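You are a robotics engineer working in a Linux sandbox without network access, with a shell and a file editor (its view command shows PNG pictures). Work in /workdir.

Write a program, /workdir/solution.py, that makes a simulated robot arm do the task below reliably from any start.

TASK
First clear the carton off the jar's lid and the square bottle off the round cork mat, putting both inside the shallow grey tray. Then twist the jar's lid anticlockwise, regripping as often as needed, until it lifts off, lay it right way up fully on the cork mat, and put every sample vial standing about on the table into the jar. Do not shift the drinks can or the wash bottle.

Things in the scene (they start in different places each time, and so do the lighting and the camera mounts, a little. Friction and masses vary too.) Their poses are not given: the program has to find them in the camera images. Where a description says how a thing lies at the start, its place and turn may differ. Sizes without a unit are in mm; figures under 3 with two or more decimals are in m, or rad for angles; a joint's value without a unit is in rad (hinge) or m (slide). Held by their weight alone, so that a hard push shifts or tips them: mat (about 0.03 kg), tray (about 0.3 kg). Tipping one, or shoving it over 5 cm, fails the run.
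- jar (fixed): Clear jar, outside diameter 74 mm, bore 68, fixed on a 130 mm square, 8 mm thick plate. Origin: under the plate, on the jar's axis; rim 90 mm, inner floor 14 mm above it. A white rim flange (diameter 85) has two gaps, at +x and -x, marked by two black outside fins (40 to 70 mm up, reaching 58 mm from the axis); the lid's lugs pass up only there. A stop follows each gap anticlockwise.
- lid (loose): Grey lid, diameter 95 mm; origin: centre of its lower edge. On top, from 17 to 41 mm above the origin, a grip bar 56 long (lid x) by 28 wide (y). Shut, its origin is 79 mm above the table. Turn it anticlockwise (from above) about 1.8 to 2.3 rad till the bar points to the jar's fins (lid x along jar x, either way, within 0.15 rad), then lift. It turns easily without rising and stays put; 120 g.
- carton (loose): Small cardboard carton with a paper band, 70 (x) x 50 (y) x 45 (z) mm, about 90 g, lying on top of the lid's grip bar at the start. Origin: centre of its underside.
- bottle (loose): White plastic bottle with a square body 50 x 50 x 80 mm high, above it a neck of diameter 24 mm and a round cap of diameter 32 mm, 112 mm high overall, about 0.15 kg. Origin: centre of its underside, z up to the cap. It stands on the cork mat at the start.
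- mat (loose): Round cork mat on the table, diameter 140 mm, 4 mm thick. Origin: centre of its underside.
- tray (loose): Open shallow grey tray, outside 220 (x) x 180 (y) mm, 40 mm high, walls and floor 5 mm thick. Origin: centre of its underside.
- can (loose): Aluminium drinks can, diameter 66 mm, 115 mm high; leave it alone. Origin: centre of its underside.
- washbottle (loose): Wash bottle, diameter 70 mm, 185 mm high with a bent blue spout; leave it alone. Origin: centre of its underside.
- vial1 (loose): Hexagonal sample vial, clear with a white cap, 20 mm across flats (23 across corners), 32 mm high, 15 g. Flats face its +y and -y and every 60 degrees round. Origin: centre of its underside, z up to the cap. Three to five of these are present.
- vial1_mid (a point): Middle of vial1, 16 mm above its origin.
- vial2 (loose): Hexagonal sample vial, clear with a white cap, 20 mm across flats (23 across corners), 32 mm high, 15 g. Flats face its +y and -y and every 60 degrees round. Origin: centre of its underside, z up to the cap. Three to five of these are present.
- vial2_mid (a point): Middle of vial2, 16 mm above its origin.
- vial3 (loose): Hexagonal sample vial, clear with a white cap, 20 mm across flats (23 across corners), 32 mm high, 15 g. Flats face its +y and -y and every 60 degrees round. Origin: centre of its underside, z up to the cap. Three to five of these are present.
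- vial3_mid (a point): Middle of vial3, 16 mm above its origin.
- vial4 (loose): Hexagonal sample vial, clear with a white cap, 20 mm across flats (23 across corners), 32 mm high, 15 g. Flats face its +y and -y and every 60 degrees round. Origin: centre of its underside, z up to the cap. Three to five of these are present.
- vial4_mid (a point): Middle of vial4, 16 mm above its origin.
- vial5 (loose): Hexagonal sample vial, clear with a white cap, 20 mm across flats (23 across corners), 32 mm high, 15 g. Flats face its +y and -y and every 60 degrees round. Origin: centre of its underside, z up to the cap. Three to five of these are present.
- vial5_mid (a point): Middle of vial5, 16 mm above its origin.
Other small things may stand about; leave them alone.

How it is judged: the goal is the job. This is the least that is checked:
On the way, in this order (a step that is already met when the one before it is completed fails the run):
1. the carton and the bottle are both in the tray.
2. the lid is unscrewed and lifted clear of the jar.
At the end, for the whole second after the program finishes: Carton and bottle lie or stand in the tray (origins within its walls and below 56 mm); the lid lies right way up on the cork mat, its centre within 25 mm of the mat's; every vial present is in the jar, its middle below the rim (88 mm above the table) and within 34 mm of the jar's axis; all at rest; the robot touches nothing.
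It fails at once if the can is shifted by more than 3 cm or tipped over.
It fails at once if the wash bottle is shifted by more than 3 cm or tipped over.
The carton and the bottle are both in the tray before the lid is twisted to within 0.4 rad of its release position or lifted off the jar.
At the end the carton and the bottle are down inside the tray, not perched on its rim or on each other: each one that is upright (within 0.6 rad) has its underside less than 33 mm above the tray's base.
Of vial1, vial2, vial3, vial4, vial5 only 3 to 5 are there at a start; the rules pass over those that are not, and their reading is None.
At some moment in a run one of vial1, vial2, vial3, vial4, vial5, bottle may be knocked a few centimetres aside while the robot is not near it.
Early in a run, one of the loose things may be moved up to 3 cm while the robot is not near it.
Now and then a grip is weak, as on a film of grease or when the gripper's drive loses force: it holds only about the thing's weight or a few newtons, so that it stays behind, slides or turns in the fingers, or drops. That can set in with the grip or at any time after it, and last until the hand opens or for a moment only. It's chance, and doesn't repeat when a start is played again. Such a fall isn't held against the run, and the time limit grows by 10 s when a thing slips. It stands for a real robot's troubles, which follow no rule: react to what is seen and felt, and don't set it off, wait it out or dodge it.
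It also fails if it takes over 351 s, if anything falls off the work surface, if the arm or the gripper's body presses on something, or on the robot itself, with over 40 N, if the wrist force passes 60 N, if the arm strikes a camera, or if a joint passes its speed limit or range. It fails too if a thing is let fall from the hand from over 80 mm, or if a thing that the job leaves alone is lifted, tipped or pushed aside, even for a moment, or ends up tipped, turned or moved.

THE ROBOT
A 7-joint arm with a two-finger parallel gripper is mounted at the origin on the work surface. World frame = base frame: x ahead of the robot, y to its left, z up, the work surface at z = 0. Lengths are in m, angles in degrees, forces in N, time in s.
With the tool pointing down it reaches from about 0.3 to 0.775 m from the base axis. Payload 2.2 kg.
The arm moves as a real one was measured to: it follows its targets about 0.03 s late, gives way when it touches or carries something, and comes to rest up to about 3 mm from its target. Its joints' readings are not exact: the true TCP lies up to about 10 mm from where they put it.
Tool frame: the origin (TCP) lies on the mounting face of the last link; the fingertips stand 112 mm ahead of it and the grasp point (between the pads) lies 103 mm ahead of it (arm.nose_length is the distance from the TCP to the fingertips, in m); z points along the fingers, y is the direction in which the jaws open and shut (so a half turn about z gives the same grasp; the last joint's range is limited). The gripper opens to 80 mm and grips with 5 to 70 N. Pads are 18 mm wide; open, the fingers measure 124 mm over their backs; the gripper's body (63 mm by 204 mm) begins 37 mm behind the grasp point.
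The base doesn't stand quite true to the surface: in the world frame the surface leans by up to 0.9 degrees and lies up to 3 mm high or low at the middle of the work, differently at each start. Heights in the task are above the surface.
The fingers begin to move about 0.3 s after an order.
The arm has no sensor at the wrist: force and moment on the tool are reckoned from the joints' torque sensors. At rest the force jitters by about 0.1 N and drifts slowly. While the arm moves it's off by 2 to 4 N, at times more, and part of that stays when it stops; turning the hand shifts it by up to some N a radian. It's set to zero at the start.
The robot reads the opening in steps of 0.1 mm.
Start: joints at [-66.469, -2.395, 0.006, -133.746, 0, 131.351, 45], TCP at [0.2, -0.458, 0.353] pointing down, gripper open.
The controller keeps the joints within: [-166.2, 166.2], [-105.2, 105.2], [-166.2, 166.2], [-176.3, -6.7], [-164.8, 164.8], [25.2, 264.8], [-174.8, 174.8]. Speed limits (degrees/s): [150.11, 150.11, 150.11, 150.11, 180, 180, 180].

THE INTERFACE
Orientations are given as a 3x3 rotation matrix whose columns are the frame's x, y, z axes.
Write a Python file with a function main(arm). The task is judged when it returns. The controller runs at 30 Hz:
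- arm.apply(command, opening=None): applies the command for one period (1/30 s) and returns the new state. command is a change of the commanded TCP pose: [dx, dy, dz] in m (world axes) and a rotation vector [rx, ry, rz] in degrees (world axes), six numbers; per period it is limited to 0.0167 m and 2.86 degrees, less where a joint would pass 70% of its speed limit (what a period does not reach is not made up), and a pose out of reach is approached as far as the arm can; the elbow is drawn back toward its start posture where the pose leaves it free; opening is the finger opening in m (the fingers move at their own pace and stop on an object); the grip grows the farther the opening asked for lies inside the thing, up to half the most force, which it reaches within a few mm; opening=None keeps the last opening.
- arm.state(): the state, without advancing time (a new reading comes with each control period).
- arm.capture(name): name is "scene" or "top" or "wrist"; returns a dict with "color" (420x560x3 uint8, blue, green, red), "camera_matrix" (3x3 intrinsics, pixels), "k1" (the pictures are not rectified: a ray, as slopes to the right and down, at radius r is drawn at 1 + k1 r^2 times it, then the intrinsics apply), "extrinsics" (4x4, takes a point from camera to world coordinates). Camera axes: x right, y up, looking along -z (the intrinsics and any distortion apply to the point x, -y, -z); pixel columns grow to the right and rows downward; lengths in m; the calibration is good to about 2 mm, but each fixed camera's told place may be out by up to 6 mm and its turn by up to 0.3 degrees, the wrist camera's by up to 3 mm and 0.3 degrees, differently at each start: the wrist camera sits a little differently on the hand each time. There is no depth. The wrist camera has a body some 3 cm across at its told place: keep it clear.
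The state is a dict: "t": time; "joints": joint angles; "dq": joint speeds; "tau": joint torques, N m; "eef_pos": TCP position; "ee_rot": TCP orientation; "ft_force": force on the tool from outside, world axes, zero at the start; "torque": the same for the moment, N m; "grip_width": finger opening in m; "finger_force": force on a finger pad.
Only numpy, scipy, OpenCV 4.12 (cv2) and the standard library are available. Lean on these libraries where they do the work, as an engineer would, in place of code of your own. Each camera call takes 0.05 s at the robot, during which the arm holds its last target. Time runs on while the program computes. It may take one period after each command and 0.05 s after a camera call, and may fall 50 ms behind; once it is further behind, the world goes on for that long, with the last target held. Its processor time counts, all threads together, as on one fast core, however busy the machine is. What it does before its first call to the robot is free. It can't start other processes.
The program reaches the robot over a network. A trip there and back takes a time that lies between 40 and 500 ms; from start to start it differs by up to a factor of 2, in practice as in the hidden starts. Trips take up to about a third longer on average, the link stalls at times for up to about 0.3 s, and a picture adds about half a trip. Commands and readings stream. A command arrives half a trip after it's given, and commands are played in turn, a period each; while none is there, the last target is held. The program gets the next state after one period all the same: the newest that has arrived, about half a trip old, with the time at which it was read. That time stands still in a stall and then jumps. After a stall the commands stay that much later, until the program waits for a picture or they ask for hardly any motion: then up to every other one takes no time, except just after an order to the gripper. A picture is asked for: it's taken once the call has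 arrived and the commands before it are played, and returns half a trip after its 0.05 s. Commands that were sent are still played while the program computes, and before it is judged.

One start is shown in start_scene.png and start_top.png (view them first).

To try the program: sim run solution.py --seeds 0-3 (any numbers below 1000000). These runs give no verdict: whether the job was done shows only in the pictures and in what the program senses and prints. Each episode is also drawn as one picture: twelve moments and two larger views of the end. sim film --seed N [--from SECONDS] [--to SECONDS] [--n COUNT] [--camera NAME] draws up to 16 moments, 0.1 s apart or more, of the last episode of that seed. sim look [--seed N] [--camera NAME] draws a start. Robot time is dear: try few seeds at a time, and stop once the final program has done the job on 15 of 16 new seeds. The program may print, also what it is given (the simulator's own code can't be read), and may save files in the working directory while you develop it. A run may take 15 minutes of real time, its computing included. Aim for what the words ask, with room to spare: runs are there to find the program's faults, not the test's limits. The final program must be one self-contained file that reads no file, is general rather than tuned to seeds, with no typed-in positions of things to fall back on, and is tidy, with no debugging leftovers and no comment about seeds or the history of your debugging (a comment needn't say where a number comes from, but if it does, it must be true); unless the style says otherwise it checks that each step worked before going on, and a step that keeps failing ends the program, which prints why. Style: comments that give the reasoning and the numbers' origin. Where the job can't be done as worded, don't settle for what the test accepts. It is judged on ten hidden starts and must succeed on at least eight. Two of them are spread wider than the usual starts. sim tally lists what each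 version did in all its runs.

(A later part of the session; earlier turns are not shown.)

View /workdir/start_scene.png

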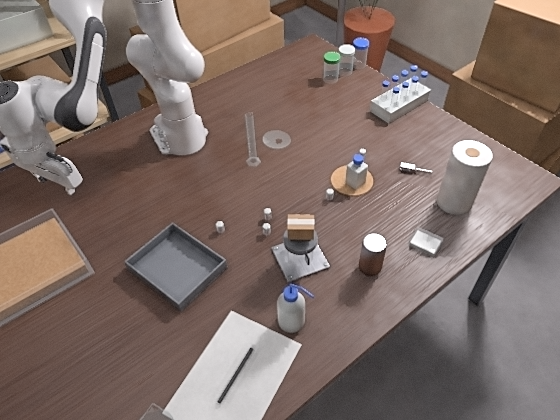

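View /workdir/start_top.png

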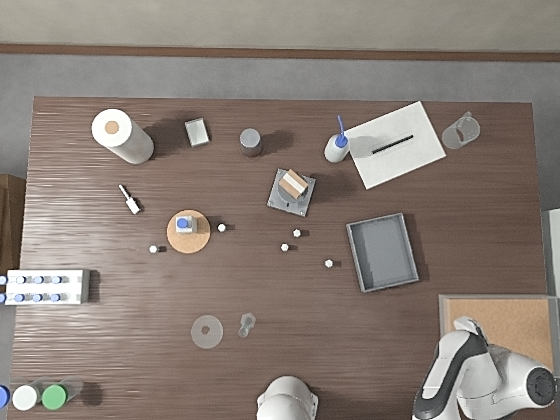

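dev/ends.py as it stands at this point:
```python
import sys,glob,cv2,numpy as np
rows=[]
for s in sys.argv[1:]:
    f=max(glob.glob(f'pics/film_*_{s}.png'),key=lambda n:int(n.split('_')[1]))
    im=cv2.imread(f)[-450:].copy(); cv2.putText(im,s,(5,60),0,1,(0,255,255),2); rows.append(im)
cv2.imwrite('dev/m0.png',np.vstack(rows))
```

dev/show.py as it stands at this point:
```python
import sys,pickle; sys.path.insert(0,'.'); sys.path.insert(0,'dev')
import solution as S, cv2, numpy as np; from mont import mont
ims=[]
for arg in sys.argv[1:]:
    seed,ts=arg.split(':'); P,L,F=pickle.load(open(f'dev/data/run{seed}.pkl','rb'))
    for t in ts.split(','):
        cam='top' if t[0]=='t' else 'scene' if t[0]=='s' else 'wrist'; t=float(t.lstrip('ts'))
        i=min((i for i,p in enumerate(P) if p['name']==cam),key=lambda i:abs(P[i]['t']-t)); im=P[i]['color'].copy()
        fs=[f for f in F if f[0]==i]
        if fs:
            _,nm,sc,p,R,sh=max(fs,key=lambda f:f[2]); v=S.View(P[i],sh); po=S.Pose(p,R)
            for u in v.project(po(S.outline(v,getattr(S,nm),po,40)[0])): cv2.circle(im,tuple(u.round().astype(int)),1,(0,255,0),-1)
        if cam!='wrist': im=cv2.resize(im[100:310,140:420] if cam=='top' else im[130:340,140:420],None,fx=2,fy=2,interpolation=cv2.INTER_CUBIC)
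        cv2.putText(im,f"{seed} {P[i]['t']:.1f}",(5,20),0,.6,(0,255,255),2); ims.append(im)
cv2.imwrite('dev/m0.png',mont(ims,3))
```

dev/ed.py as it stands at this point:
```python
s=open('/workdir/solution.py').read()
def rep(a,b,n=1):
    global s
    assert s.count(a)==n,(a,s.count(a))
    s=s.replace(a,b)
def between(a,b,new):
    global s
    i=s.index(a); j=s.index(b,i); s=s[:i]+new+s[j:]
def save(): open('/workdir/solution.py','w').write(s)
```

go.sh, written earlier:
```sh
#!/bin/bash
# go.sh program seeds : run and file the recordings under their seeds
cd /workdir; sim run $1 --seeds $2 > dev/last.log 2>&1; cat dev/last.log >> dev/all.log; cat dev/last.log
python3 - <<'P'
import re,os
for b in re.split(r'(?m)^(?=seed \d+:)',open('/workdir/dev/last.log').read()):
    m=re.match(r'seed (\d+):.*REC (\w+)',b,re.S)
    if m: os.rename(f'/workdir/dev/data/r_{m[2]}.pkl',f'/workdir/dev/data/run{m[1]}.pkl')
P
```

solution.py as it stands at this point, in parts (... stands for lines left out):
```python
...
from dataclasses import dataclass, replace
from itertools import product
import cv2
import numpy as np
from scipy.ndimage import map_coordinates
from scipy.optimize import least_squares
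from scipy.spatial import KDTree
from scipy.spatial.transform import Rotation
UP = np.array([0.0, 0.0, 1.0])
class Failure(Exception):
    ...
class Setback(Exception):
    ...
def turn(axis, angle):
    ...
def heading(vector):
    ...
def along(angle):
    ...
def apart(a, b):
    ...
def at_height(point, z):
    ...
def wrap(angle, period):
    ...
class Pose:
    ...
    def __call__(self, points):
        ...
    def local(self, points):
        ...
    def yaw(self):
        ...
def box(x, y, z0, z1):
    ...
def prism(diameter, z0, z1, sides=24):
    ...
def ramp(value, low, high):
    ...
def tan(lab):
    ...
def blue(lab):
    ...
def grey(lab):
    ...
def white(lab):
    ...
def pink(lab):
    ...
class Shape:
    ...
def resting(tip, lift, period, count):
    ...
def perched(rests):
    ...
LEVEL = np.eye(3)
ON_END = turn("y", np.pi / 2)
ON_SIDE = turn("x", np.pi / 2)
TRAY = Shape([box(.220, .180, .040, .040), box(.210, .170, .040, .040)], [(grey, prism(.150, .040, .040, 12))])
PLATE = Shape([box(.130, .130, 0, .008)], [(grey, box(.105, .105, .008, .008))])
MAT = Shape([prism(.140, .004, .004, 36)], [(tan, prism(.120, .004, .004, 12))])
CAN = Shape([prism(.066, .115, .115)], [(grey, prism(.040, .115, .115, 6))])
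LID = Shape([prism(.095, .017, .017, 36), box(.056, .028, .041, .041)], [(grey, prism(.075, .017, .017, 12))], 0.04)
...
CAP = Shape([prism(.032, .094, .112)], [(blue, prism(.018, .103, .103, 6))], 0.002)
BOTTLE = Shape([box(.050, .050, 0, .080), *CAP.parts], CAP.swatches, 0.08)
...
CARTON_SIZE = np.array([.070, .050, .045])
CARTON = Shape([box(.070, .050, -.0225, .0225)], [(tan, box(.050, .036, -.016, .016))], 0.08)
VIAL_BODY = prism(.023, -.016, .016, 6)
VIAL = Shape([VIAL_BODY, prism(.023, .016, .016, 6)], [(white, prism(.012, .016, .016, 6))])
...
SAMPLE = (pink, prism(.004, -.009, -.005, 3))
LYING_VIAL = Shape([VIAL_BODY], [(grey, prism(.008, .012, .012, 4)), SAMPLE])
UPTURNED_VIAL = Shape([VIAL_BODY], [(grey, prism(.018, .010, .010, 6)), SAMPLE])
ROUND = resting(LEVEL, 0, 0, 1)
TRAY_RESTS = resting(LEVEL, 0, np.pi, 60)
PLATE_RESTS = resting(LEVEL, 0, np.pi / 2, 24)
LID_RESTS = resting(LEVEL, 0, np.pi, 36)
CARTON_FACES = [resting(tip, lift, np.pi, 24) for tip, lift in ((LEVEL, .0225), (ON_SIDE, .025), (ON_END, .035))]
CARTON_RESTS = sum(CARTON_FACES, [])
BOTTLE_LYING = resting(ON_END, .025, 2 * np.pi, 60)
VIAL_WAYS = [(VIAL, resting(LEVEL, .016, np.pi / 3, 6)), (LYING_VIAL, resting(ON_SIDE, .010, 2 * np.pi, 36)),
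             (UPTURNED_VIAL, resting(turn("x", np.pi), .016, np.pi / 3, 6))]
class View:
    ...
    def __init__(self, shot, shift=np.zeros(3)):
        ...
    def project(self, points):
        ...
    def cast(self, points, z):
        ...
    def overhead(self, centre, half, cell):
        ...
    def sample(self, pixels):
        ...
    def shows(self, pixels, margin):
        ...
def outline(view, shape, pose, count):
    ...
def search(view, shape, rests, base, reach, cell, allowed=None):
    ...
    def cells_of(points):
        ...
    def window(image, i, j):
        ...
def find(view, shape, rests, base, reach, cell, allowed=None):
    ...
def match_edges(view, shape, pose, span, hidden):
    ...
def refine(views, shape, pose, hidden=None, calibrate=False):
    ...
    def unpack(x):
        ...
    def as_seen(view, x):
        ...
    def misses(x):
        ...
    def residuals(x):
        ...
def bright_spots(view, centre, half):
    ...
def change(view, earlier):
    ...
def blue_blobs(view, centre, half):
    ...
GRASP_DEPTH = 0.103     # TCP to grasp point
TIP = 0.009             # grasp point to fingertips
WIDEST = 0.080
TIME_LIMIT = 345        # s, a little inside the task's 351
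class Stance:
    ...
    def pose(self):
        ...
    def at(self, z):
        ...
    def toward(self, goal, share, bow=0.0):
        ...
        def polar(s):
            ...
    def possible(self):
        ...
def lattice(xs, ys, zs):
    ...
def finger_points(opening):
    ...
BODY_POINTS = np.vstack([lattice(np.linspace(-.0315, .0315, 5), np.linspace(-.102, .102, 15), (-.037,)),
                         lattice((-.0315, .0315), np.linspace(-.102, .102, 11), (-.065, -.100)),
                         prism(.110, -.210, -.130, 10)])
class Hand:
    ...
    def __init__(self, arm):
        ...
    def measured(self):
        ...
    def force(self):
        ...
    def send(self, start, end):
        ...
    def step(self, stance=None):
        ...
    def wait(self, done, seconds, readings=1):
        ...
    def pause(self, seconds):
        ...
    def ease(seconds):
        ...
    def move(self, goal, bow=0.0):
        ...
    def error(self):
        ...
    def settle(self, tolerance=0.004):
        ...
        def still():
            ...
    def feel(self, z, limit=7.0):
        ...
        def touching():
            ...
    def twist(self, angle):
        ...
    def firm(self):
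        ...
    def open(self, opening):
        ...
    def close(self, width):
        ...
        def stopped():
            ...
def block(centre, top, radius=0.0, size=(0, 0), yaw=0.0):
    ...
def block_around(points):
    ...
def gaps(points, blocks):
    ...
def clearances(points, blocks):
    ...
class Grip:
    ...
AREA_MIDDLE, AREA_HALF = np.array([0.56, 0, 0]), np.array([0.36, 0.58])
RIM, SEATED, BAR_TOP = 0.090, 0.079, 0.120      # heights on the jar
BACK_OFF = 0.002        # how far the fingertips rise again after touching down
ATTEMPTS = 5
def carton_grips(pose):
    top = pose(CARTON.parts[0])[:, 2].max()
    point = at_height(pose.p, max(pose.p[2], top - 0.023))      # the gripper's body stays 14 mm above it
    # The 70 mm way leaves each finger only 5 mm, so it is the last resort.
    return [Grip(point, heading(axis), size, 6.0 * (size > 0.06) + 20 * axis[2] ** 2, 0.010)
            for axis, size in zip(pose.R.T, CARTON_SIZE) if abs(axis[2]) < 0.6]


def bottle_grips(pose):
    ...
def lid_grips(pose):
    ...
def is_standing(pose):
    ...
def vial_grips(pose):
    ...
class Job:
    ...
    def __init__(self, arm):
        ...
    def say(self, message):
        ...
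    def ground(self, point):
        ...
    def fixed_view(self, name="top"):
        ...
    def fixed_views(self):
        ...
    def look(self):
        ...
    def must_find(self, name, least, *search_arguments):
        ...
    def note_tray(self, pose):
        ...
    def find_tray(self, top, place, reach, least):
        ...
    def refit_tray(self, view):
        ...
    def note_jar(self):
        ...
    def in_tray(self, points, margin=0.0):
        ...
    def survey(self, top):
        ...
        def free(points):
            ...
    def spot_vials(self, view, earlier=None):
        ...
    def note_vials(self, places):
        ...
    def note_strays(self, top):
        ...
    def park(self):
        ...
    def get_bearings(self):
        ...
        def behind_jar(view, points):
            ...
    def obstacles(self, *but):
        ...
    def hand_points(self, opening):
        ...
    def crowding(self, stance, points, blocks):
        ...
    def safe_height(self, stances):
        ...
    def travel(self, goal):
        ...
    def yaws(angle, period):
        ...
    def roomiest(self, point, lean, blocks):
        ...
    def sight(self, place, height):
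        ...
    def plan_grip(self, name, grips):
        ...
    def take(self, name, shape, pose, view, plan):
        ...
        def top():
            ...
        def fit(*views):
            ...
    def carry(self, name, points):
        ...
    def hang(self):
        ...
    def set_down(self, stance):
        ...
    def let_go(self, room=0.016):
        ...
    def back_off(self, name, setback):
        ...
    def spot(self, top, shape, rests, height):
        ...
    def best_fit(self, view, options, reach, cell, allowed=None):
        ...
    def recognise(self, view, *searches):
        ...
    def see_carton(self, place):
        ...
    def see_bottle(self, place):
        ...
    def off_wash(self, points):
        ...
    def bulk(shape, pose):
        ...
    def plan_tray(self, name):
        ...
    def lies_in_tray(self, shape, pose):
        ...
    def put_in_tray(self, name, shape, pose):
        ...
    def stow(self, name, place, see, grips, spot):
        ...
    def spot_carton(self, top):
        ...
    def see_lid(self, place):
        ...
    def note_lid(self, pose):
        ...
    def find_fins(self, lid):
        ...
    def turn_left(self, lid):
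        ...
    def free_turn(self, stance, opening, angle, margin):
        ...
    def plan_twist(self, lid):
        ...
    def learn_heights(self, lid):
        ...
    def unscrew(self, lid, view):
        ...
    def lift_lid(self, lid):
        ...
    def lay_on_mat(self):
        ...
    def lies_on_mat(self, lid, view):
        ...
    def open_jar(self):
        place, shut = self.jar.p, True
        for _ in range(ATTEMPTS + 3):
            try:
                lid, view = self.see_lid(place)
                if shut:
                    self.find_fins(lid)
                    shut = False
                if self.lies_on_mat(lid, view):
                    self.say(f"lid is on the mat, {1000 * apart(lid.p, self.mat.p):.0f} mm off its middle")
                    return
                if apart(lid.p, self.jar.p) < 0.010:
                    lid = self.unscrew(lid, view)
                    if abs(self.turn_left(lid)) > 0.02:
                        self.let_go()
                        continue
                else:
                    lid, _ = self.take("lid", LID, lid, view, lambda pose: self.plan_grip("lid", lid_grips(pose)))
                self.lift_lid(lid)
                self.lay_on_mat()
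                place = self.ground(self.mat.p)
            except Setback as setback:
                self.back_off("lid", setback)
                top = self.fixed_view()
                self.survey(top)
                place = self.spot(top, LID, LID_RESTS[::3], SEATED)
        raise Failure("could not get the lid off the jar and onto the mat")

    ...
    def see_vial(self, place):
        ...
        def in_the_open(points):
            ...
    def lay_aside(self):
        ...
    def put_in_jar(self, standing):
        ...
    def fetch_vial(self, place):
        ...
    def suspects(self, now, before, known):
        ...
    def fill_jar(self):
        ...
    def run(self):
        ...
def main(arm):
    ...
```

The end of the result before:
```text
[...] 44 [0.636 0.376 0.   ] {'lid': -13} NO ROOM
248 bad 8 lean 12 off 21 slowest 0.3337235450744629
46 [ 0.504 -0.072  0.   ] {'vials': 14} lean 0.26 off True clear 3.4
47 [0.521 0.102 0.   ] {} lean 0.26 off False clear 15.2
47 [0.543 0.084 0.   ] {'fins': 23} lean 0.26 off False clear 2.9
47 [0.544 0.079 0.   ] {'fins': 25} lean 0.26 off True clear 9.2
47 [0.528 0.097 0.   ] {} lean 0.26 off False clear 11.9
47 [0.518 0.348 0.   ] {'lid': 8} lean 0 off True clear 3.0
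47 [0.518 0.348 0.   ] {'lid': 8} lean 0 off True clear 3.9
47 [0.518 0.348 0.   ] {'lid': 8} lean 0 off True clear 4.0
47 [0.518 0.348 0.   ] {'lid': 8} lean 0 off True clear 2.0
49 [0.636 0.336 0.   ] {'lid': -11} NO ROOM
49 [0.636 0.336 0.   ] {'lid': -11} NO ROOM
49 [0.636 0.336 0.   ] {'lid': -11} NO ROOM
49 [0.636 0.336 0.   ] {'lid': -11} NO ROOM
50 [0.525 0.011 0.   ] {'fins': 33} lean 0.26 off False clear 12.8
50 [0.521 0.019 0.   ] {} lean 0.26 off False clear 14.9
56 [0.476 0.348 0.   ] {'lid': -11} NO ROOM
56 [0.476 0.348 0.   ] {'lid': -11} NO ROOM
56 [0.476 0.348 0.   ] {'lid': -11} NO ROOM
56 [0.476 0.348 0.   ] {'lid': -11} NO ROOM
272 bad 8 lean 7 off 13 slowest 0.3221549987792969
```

```bash
cd /workdir && dev/go.sh dev/harness.py 208; python3 dev/ends.py 208; sim tally | tail -2
```

```text
seed 208: ran (173.74 s, 5.84 s of it while the program computed)
  peaks (forces smoothed over 0.04 s; joint_speed as a share of its limit): {'wrist_N': 12.53, 'joint_speed': 0.49}
  printed:
     13.4 s  jar at [ 0.609 -0.013  0.006]; wrist camera off by [-1.8 -1.1  1.2] mm, top camera by [5.4 3.4 6. ] mm
     14.8 s     fit CARTON 0.67 [ 0.6044 -0.012   0.1509] up[-0.02 -0.02  1.  ]
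     22.1 s     took [ 0.6049 -0.0112  0.1492] up[ 0.01 -0.01  1.  ] hand [ 0.6049 -0.0112  0.1492] yaw 113 lean 0.0 w 0.0496 q [0.78, 0.8, 0.79] he None
                touch 13.7 short
     30.4 s     fit CARTON 0.81 [ 0.5426 -0.287   0.0334] up[ 0. -0.  1.]
     30.4 s  carton is in the tray
     34.4 s     fit CAP 0.81 [0.54   0.2283 0.0081] up[0. 0. 1.]
     40.0 s     took [0.539  0.2284 0.0127] up[0. 0. 1.] hand [0.539  0.2284 0.1157] yaw 150 lean 0.0 w 0.0313 q [0.75, 0.76, 0.76] he None
                touch 14.3 short
     51.0 s     fit CAP 0.79 [ 0.6285 -0.3159  0.0066] up[0. 0. 1.]
     51.0 s  bottle is in the tray
     52.4 s     fit CARTON 0.82 [ 0.5426 -0.287   0.0335] up[ 0. -0.  1.]
     52.4 s  carton is in the tray
     64.5 s     fit LID 0.71 [ 0.6093 -0.0142  0.0872] up[ 0.02 -0.    1.  ]
                touch 5.0 short
     70.6 s     took [ 0.6092 -0.0144  0.0877] up[-0.    0.01  1.  ] hand [ 0.6093 -0.0143  0.1148] yaw -90 lean 0.0 w 0.0279 q [0.59, 0.59, 0.62] he None
     74.2 s  lid turned by 1.81 rad
     76.8 s  lid is lifted
                touch 17.7 short
     83.9 s     fit LID 0.72 [0.5256 0.2266 0.0113] up[ 0.01 -0.02  1.  ]
     83.9 s     fit MAT 0.84 [0.5236 0.229  0.0078] up[0. 0. 1.]
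     83.9 s  lid is on the mat, 3 mm off its middle
     89.9 s  4 vials to fetch
     97.5 s     fit VIAL 0.82 [0.5513 0.4349 0.0282] up[-0.  0.  1.]
    104.4 s     took [0.5505 0.4354 0.0266] up[-0.    0.01  1.  ] hand [0.5505 0.4354 0.0396] yaw -15 lean 0.0 w 0.0197 q [0.87, 0.87, 0.87] he -0.0009897198861975182
    112.2 s  vial 1 is in the jar
    115.9 s     fit VIAL 0.84 [0.3781 0.2693 0.0264] up[-0.  0.  1.]
    121.7 s     took [0.3768 0.2695 0.024 ] up[-0.  0.  1.] hand [0.3768 0.2695 0.037 ] yaw 5 lean 0.0 w 0.0197 q [0.82, 0.82, 0.82] he -0.0009897198861975182
    129.0 s  vial 2 is in the jar
    131.0 s     fit VIAL 0.83 [ 0.5046 -0.2019  0.0235] up[-0.   -0.01  1.  ]
    138.2 s     took [ 0.503  -0.2032  0.02  ] up[-0.   -0.01  1.  ] hand [ 0.503  -0.1982  0.033 ] yaw 90 lean 0.0 w 0.0199 q [0.69, 0.7, 0.64] he -0.0009897198861975182
    144.0 s  vial 3 is in the jar
    145.4 s     fit VIAL 0.82 [0.4269 0.031  0.0242] up[ 0. -0.  1.]
    150.8 s     took [0.4275 0.03   0.0204] up[ 0.   -0.01  1.  ] hand [0.4275 0.03   0.0334] yaw 75 lean 0.0 w 0.0197 q [0.84, 0.85, 0.85] he -0.0009897198861975182
    156.7 s  vial 4 is in the jar
    166.2 s     fit LYING_VIAL 0.31 [ 0.4986 -0.1975  0.0145] up[ 0.  1. -0.]
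    166.2 s     fit LYING_VIAL 0.28 [ 0.5133 -0.258   0.0106] up[-0.  1.  0.]
    170.8 s  done
    REC e91fb8
seed 208 drawn, picture: /workdir/pics/film_47_208.png
1 run
version 11, solution.py: 12 runs, on seeds 200-211; peak wrist force 24 N, highest fall 45 mm, largest shift of a thing to be left alone 181 mm
The program as it stands hasn't run.
```

```bash
cd /workdir && python3 dev/show.py 208:131,134,t170; sim film --seed 208 --from 135.5 --to 143.5 --n 12 --camera wrist; sim tally | grep -n "version 12"
```

View /workdir/dev/m0.png

View /workdir/pics/part_9_208.png

```text
picture: /workdir/pics/part_9_208.png
```

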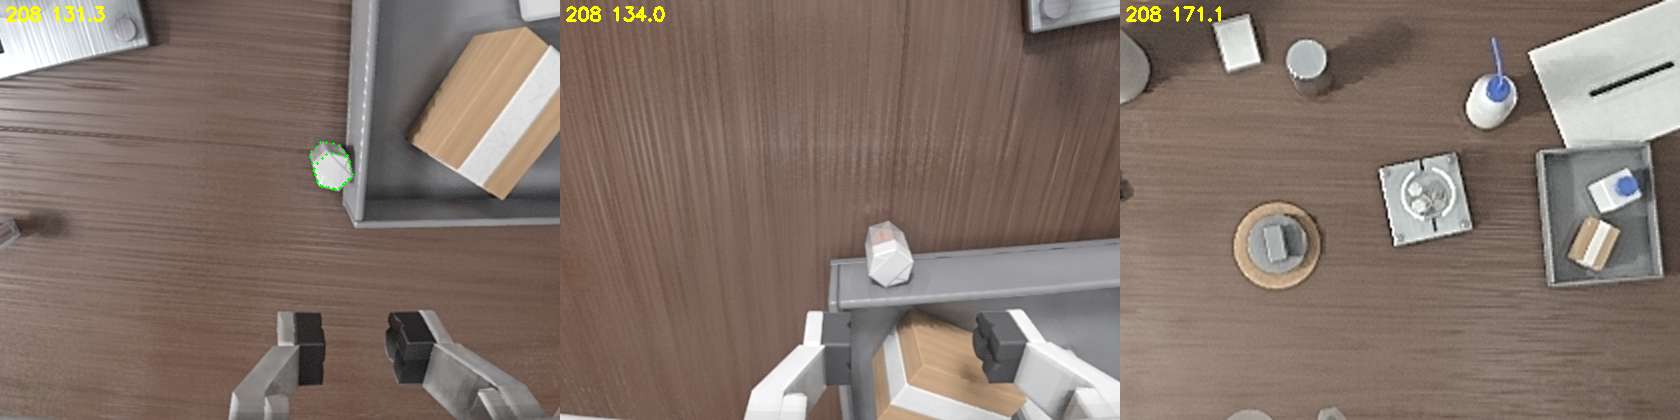

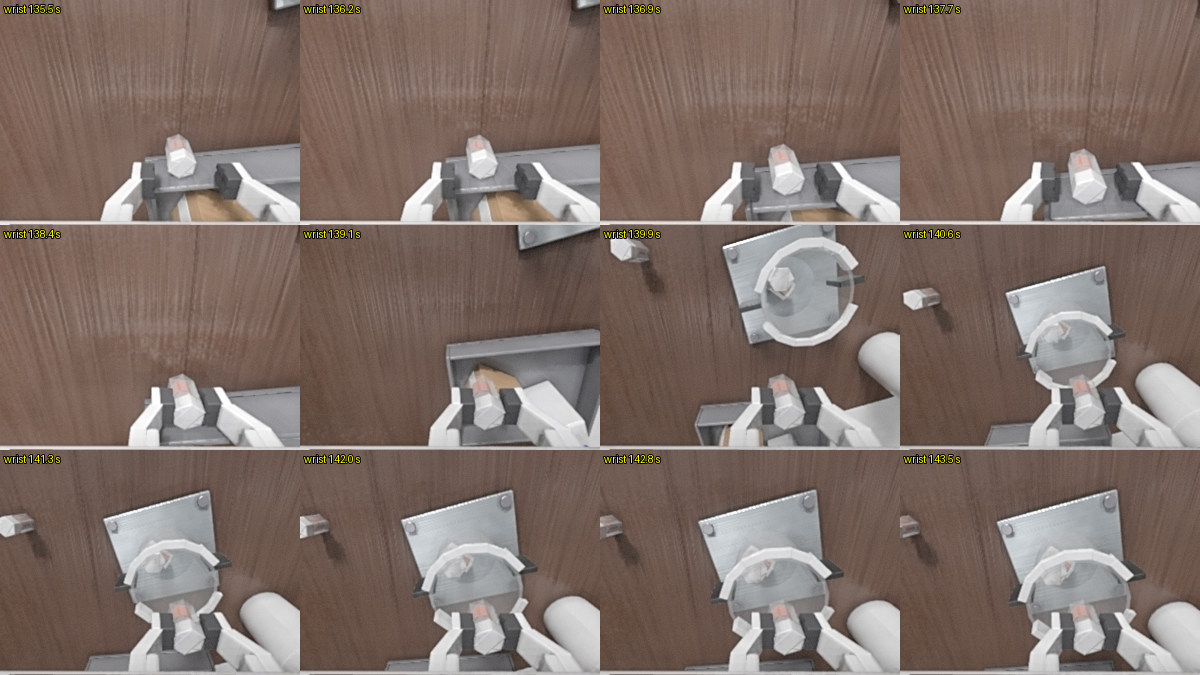

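```bash
cd /workdir && sim run solution.py --seeds 212-215 2>&1 | tee -a dev/final2.log; python3 dev/ends.py 212 213 214 215; sim tally | tail -1
```

View /workdir/dev/m0.png

```text
seed 212: ran (178.77 s, 4.63 s of it while the program computed)
  peaks (forces smoothed over 0.04 s; joint_speed as a share of its limit): {'wrist_N': 13.49, 'joint_speed': 0.42}
  printed:
     12.1 s  jar at [ 0.559 -0.115  0.007]; wrist camera off by [ 1.5 -5.2 -0.2] mm, top camera by [1.5 3.9 7. ] mm
     19.7 s  carton: the fingers closed to 50 mm, not 45
     45.1 s  carton is in the tray
     65.5 s  bottle is in the tray
     66.8 s  carton is in the tray
     82.8 s  lid turned by 1.96 rad
     85.0 s  lid is lifted
     91.8 s  lid is on the mat, 3 mm off its middle
     97.4 s  5 vials to fetch
    118.6 s  vial 1 is in the jar
    137.1 s  vial 2 is in the jar
    149.2 s  vial 3 is in the jar
    160.1 s  vial 4 is in the jar
    171.2 s  vial 5 is in the jar
    176.3 s  done
seed 213: ran (165.43 s, 3.68 s of it while the program computed)
  peaks (forces smoothed over 0.04 s; joint_speed as a share of its limit): {'wrist_N': 13.1, 'joint_speed': 0.53}
  printed:
     12.7 s  jar at [ 0.713 -0.072  0.007]; wrist camera off by [ 0.1 -2.4  0.9] mm, top camera by [ 8.7 -1.8  6.9] mm
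     30.2 s  carton is in the tray
     49.5 s  bottle is in the tray
     50.6 s  carton is in the tray
     75.1 s  lid turned by 2.22 rad
     77.5 s  lid is lifted
     85.5 s  lid is on the mat, 2 mm off its middle
     92.4 s  5 vials to fetch
    110.6 s  vial 1 is in the jar
    123.6 s  vial 2 is in the jar
    134.8 s  vial 3 is in the jar
    147.0 s  vial 4 is in the jar
    158.1 s  vial 5 is in the jar
    162.9 s  done
seed 214: ran (144.81 s, 3.29 s of it while the program computed)
  peaks (forces smoothed over 0.04 s; joint_speed as a share of its limit): {'wrist_N': 11.1, 'joint_speed': 0.5}
  printed:
     13.4 s  jar at [0.709 0.121 0.007]; wrist camera off by [-1.2 -1.5  1.3] mm, top camera by [5.  9.6 7. ] mm
     30.2 s  carton is in the tray
     49.7 s  bottle is in the tray
     51.0 s  carton is in the tray
     75.9 s  lid turned by 1.86 rad
     77.4 s  lid is lifted
     84.3 s  lid is on the mat, 1 mm off its middle
     90.5 s  3 vials to fetch
    106.7 s  vial 1 is in the jar
    118.3 s  vial 2 is in the jar
    135.8 s  vial 3 is in the jar
    142.4 s  done
seed 215: ran (195.19 s, 3.82 s of it while the program computed)
  peaks (forces smoothed over 0.04 s; joint_speed as a share of its limit): {'wrist_N': 11.91, 'joint_speed': 0.45}
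  printed:
     12.2 s  jar at [ 0.684 -0.083  0.004]; wrist camera off by [ 0.4 -2.   0.2] mm, top camera by [5.9 0.9 3.8] mm
     32.2 s  carton is in the tray
     54.0 s  bottle is in the tray
     55.4 s  carton is in the tray
     77.8 s  lid turned by 0.15 rad
     93.5 s  lid turned by 1.03 rad
    106.7 s  lid turned by 0.57 rad
    121.1 s  lid turned by 0.23 rad
    123.4 s  lid is lifted
    132.0 s  lid is on the mat, 5 mm off its middle
    137.6 s  3 vials to fetch
    158.9 s  vial 1 is in the jar
    173.8 s  vial 2 is in the jar
    187.7 s  vial 3 is in the jar
    192.5 s  done
seed 212 drawn, picture: /workdir/pics/film_51_212.png
seed 213 drawn, picture: /workdir/pics/film_51_213.png
seed 214 drawn, picture: /workdir/pics/film_51_214.png
seed 215 drawn, picture: /workdir/pics/film_51_215.png
4 run
version 12, solution.py as it stands: 4 runs, on seeds 212-215; peak wrist force 14 N, highest fall 42 mm, largest shift of a thing to be left alone 0 mm
```

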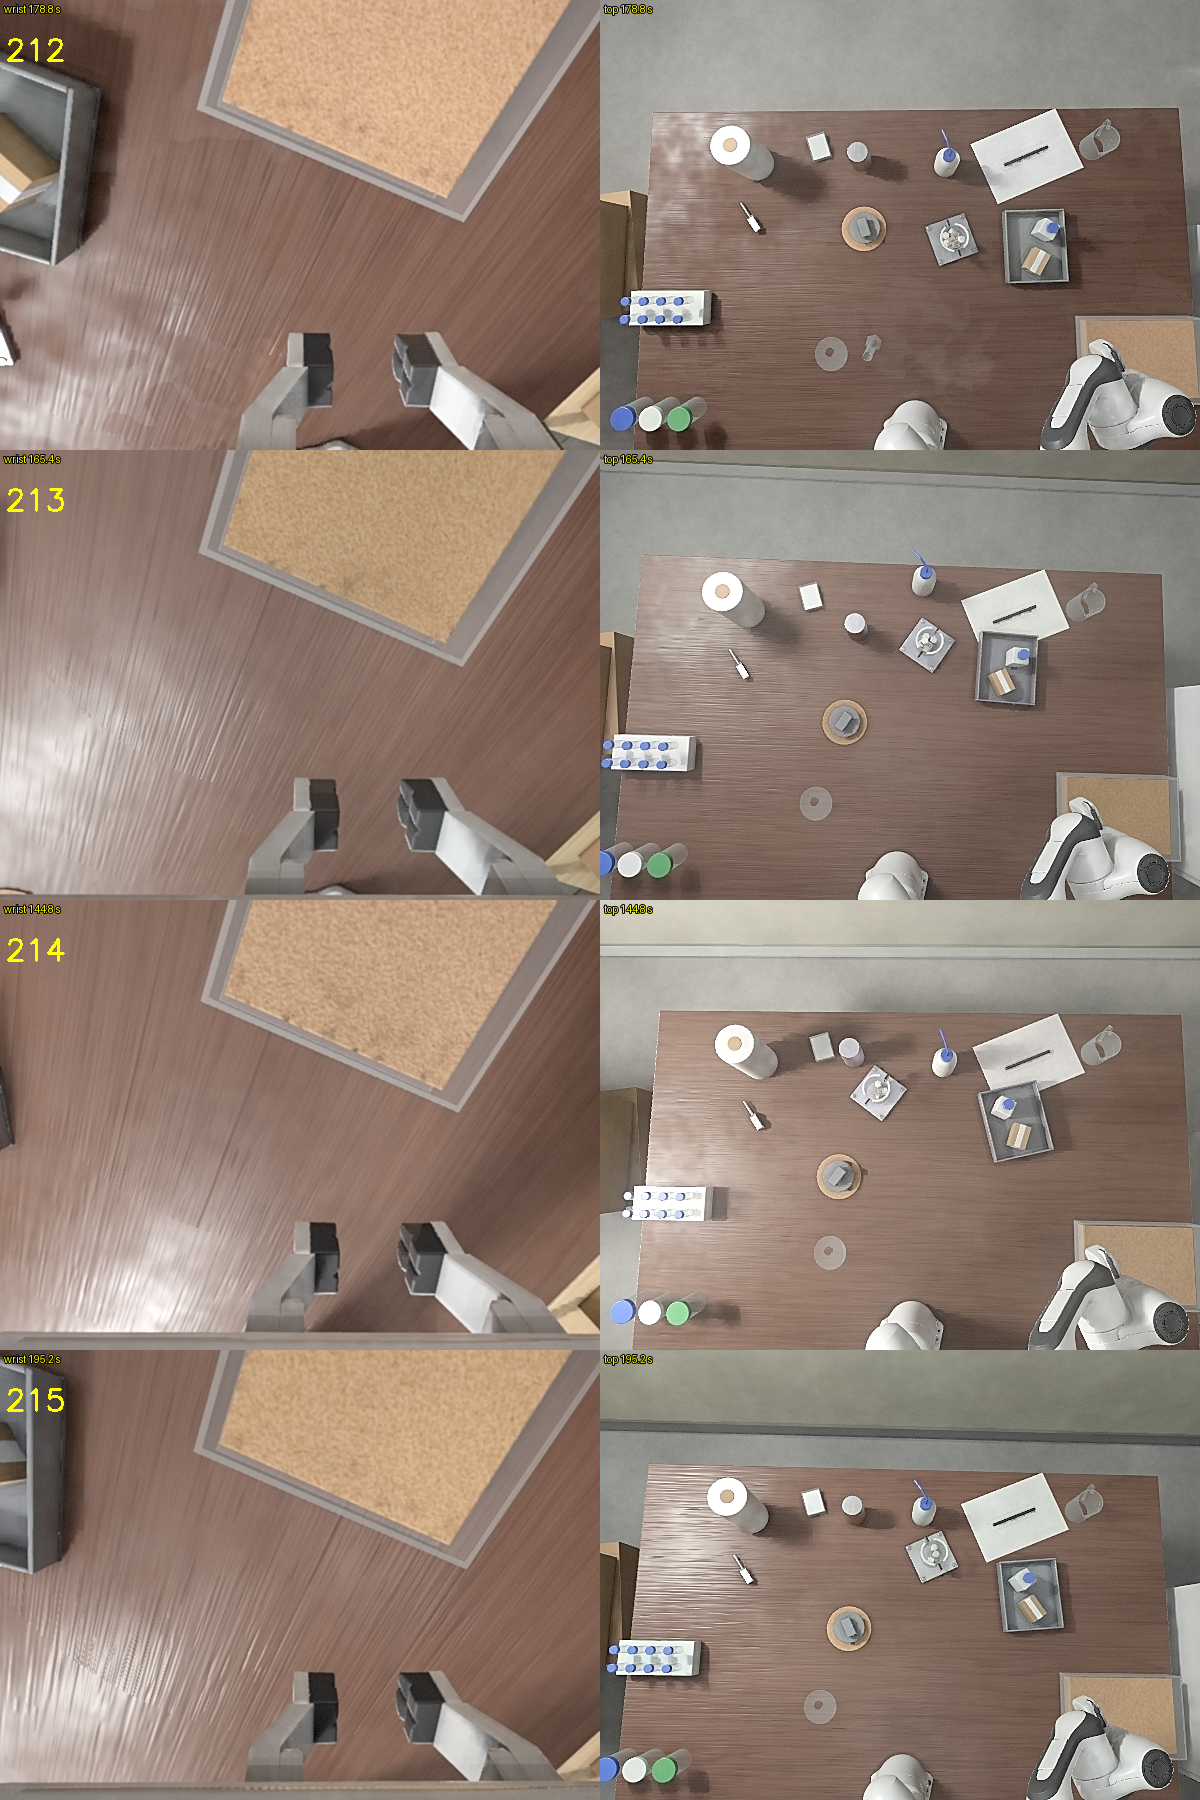

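```bash
cd /workdir && python3 - <<'P'
import sys; sys.path.insert(0,'dev')
from ed import *
rep('''    # The 70 mm way leaves each finger only 5 mm, so it is the last resort.
    return [Grip(point, heading(axis), size, 6.0''','''    # The 70 mm way leaves each finger only 5 mm, so it is the last resort. The 45 and 50 mm sides
    # can be mistaken for each other in the pictures, so both count as 50.
    return [Grip(point, heading(axis), max(size, 0.050), 6.0''')
rep('''        for _ in range(ATTEMPTS + 3):
''','''        for _ in range(ATTEMPTS + 6):       # beside the wash bottle the turn alone takes several grips
''')
save()
P
awk 'length>120' solution.py; sim run solution.py --seeds 216-219 2>&1 | tee -a dev/final3.log; python3 dev/ends.py 216 217 218 219; sim tally | tail -1
```

View /workdir/dev/m0.png

```text
seed 216: ran (161.84 s, 3.48 s of it while the program computed)
  peaks (forces smoothed over 0.04 s; joint_speed as a share of its limit): {'wrist_N': 14.12, 'joint_speed': 0.42}
  printed:
     13.2 s  jar at [0.559 0.102 0.004]; wrist camera off by [-1.1 -0.7  0.8] mm, top camera by [0.9 1.  4.1] mm
     32.0 s  carton is in the tray
     50.2 s  bottle is in the tray
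     51.5 s  carton is in the tray
     70.5 s  lid turned by 2.04 rad
     72.6 s  lid is lifted
     78.7 s  lid is on the mat, 1 mm off its middle
     85.1 s  5 vials to fetch
    103.1 s  vial 1 is in the jar
    116.1 s  vial 2 is in the jar
    127.2 s  vial 3 is in the jar
    139.2 s  vial 4 is in the jar
    154.2 s  vial 5 is in the jar
    159.4 s  done
seed 217: ran (224.36 s, 4.41 s of it while the program computed)
  peaks (forces smoothed over 0.04 s; joint_speed as a share of its limit): {'wrist_N': 13.74, 'joint_speed': 0.46}
  printed:
     12.4 s  jar at [0.527 0.065 0.005]; wrist camera off by [-0.8 -3.4 -0.2] mm, top camera by [ 1.1 -4.3  4.6] mm
     33.7 s  carton is in the tray
     56.5 s  bottle is in the tray
     57.9 s  carton is in the tray
     81.0 s  lid turned by 1.89 rad
     83.8 s  lid is lifted
     91.6 s  lid is on the mat, 2 mm off its middle
     99.0 s  5 vials to fetch
    121.0 s  vial 1 is in the jar
    136.1 s  vial 2 is in the jar
    152.1 s  vial 3 is in the jar
    162.7 s  vial: it slipped from the fingers
    185.7 s  vial 4 is in the jar
    203.9 s  vial 5 is in the jar
    221.5 s  done
seed 218: ran (178.02 s, 3.57 s of it while the program computed)
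  peaks (forces smoothed over 0.04 s; joint_speed as a share of its limit): {'wrist_N': 13.66, 'joint_speed': 0.48}
  printed:
     12.6 s  jar at [ 0.673 -0.066  0.005]; wrist camera off by [-1.6 -1.7  0.7] mm, top camera by [4.7 5.8 5.1] mm
     33.3 s  carton is in the tray
     53.7 s  bottle is in the tray
     55.1 s  carton is in the tray
     77.6 s  lid turned by 0.74 rad
     90.8 s  lid turned by 1.44 rad
     93.5 s  lid is lifted
    101.1 s  lid is on the mat, 3 mm off its middle
    108.4 s  4 vials to fetch
    129.6 s  vial 1 is in the jar
    145.6 s  vial 2 is in the jar
    157.4 s  vial 3 is in the jar
    170.4 s  vial 4 is in the jar
    175.4 s  done
seed 219: ran (185.05 s, 3.52 s of it while the program computed)
  peaks (forces smoothed over 0.04 s; joint_speed as a share of its limit): {'wrist_N': 14.27, 'joint_speed': 0.44}
  printed:
     14.0 s  jar at [0.678 0.1   0.005]; wrist camera off by [-0.6 -1.6  0.8] mm, top camera by [6.9 0.9 5.2] mm
     37.0 s  carton is in the tray
     62.2 s  bottle is in the tray
     63.9 s  carton is in the tray
     85.4 s  lid turned by 2.16 rad
     88.0 s  lid is lifted
     95.4 s  lid is on the mat, 3 mm off its middle
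    101.9 s  5 vials to fetch
    122.0 s  vial 1 is in the jar
    136.6 s  vial 2 is in the jar
    150.3 s  vial 3 is in the jar
    163.7 s  vial 4 is in the jar
    176.9 s  vial 5 is in the jar
    182.4 s  done
seed 216 drawn, picture: /workdir/pics/film_55_216.png
seed 217 drawn, picture: /workdir/pics/film_55_217.png
seed 218 drawn, picture: /workdir/pics/film_55_218.png
seed 219 drawn, picture: /workdir/pics/film_55_219.png
4 run
version 13, solution.py as it stands: 4 runs, on seeds 216-219; peak wrist force 14 N, highest fall 41 mm, largest shift of a thing to be left alone 0 mm
```

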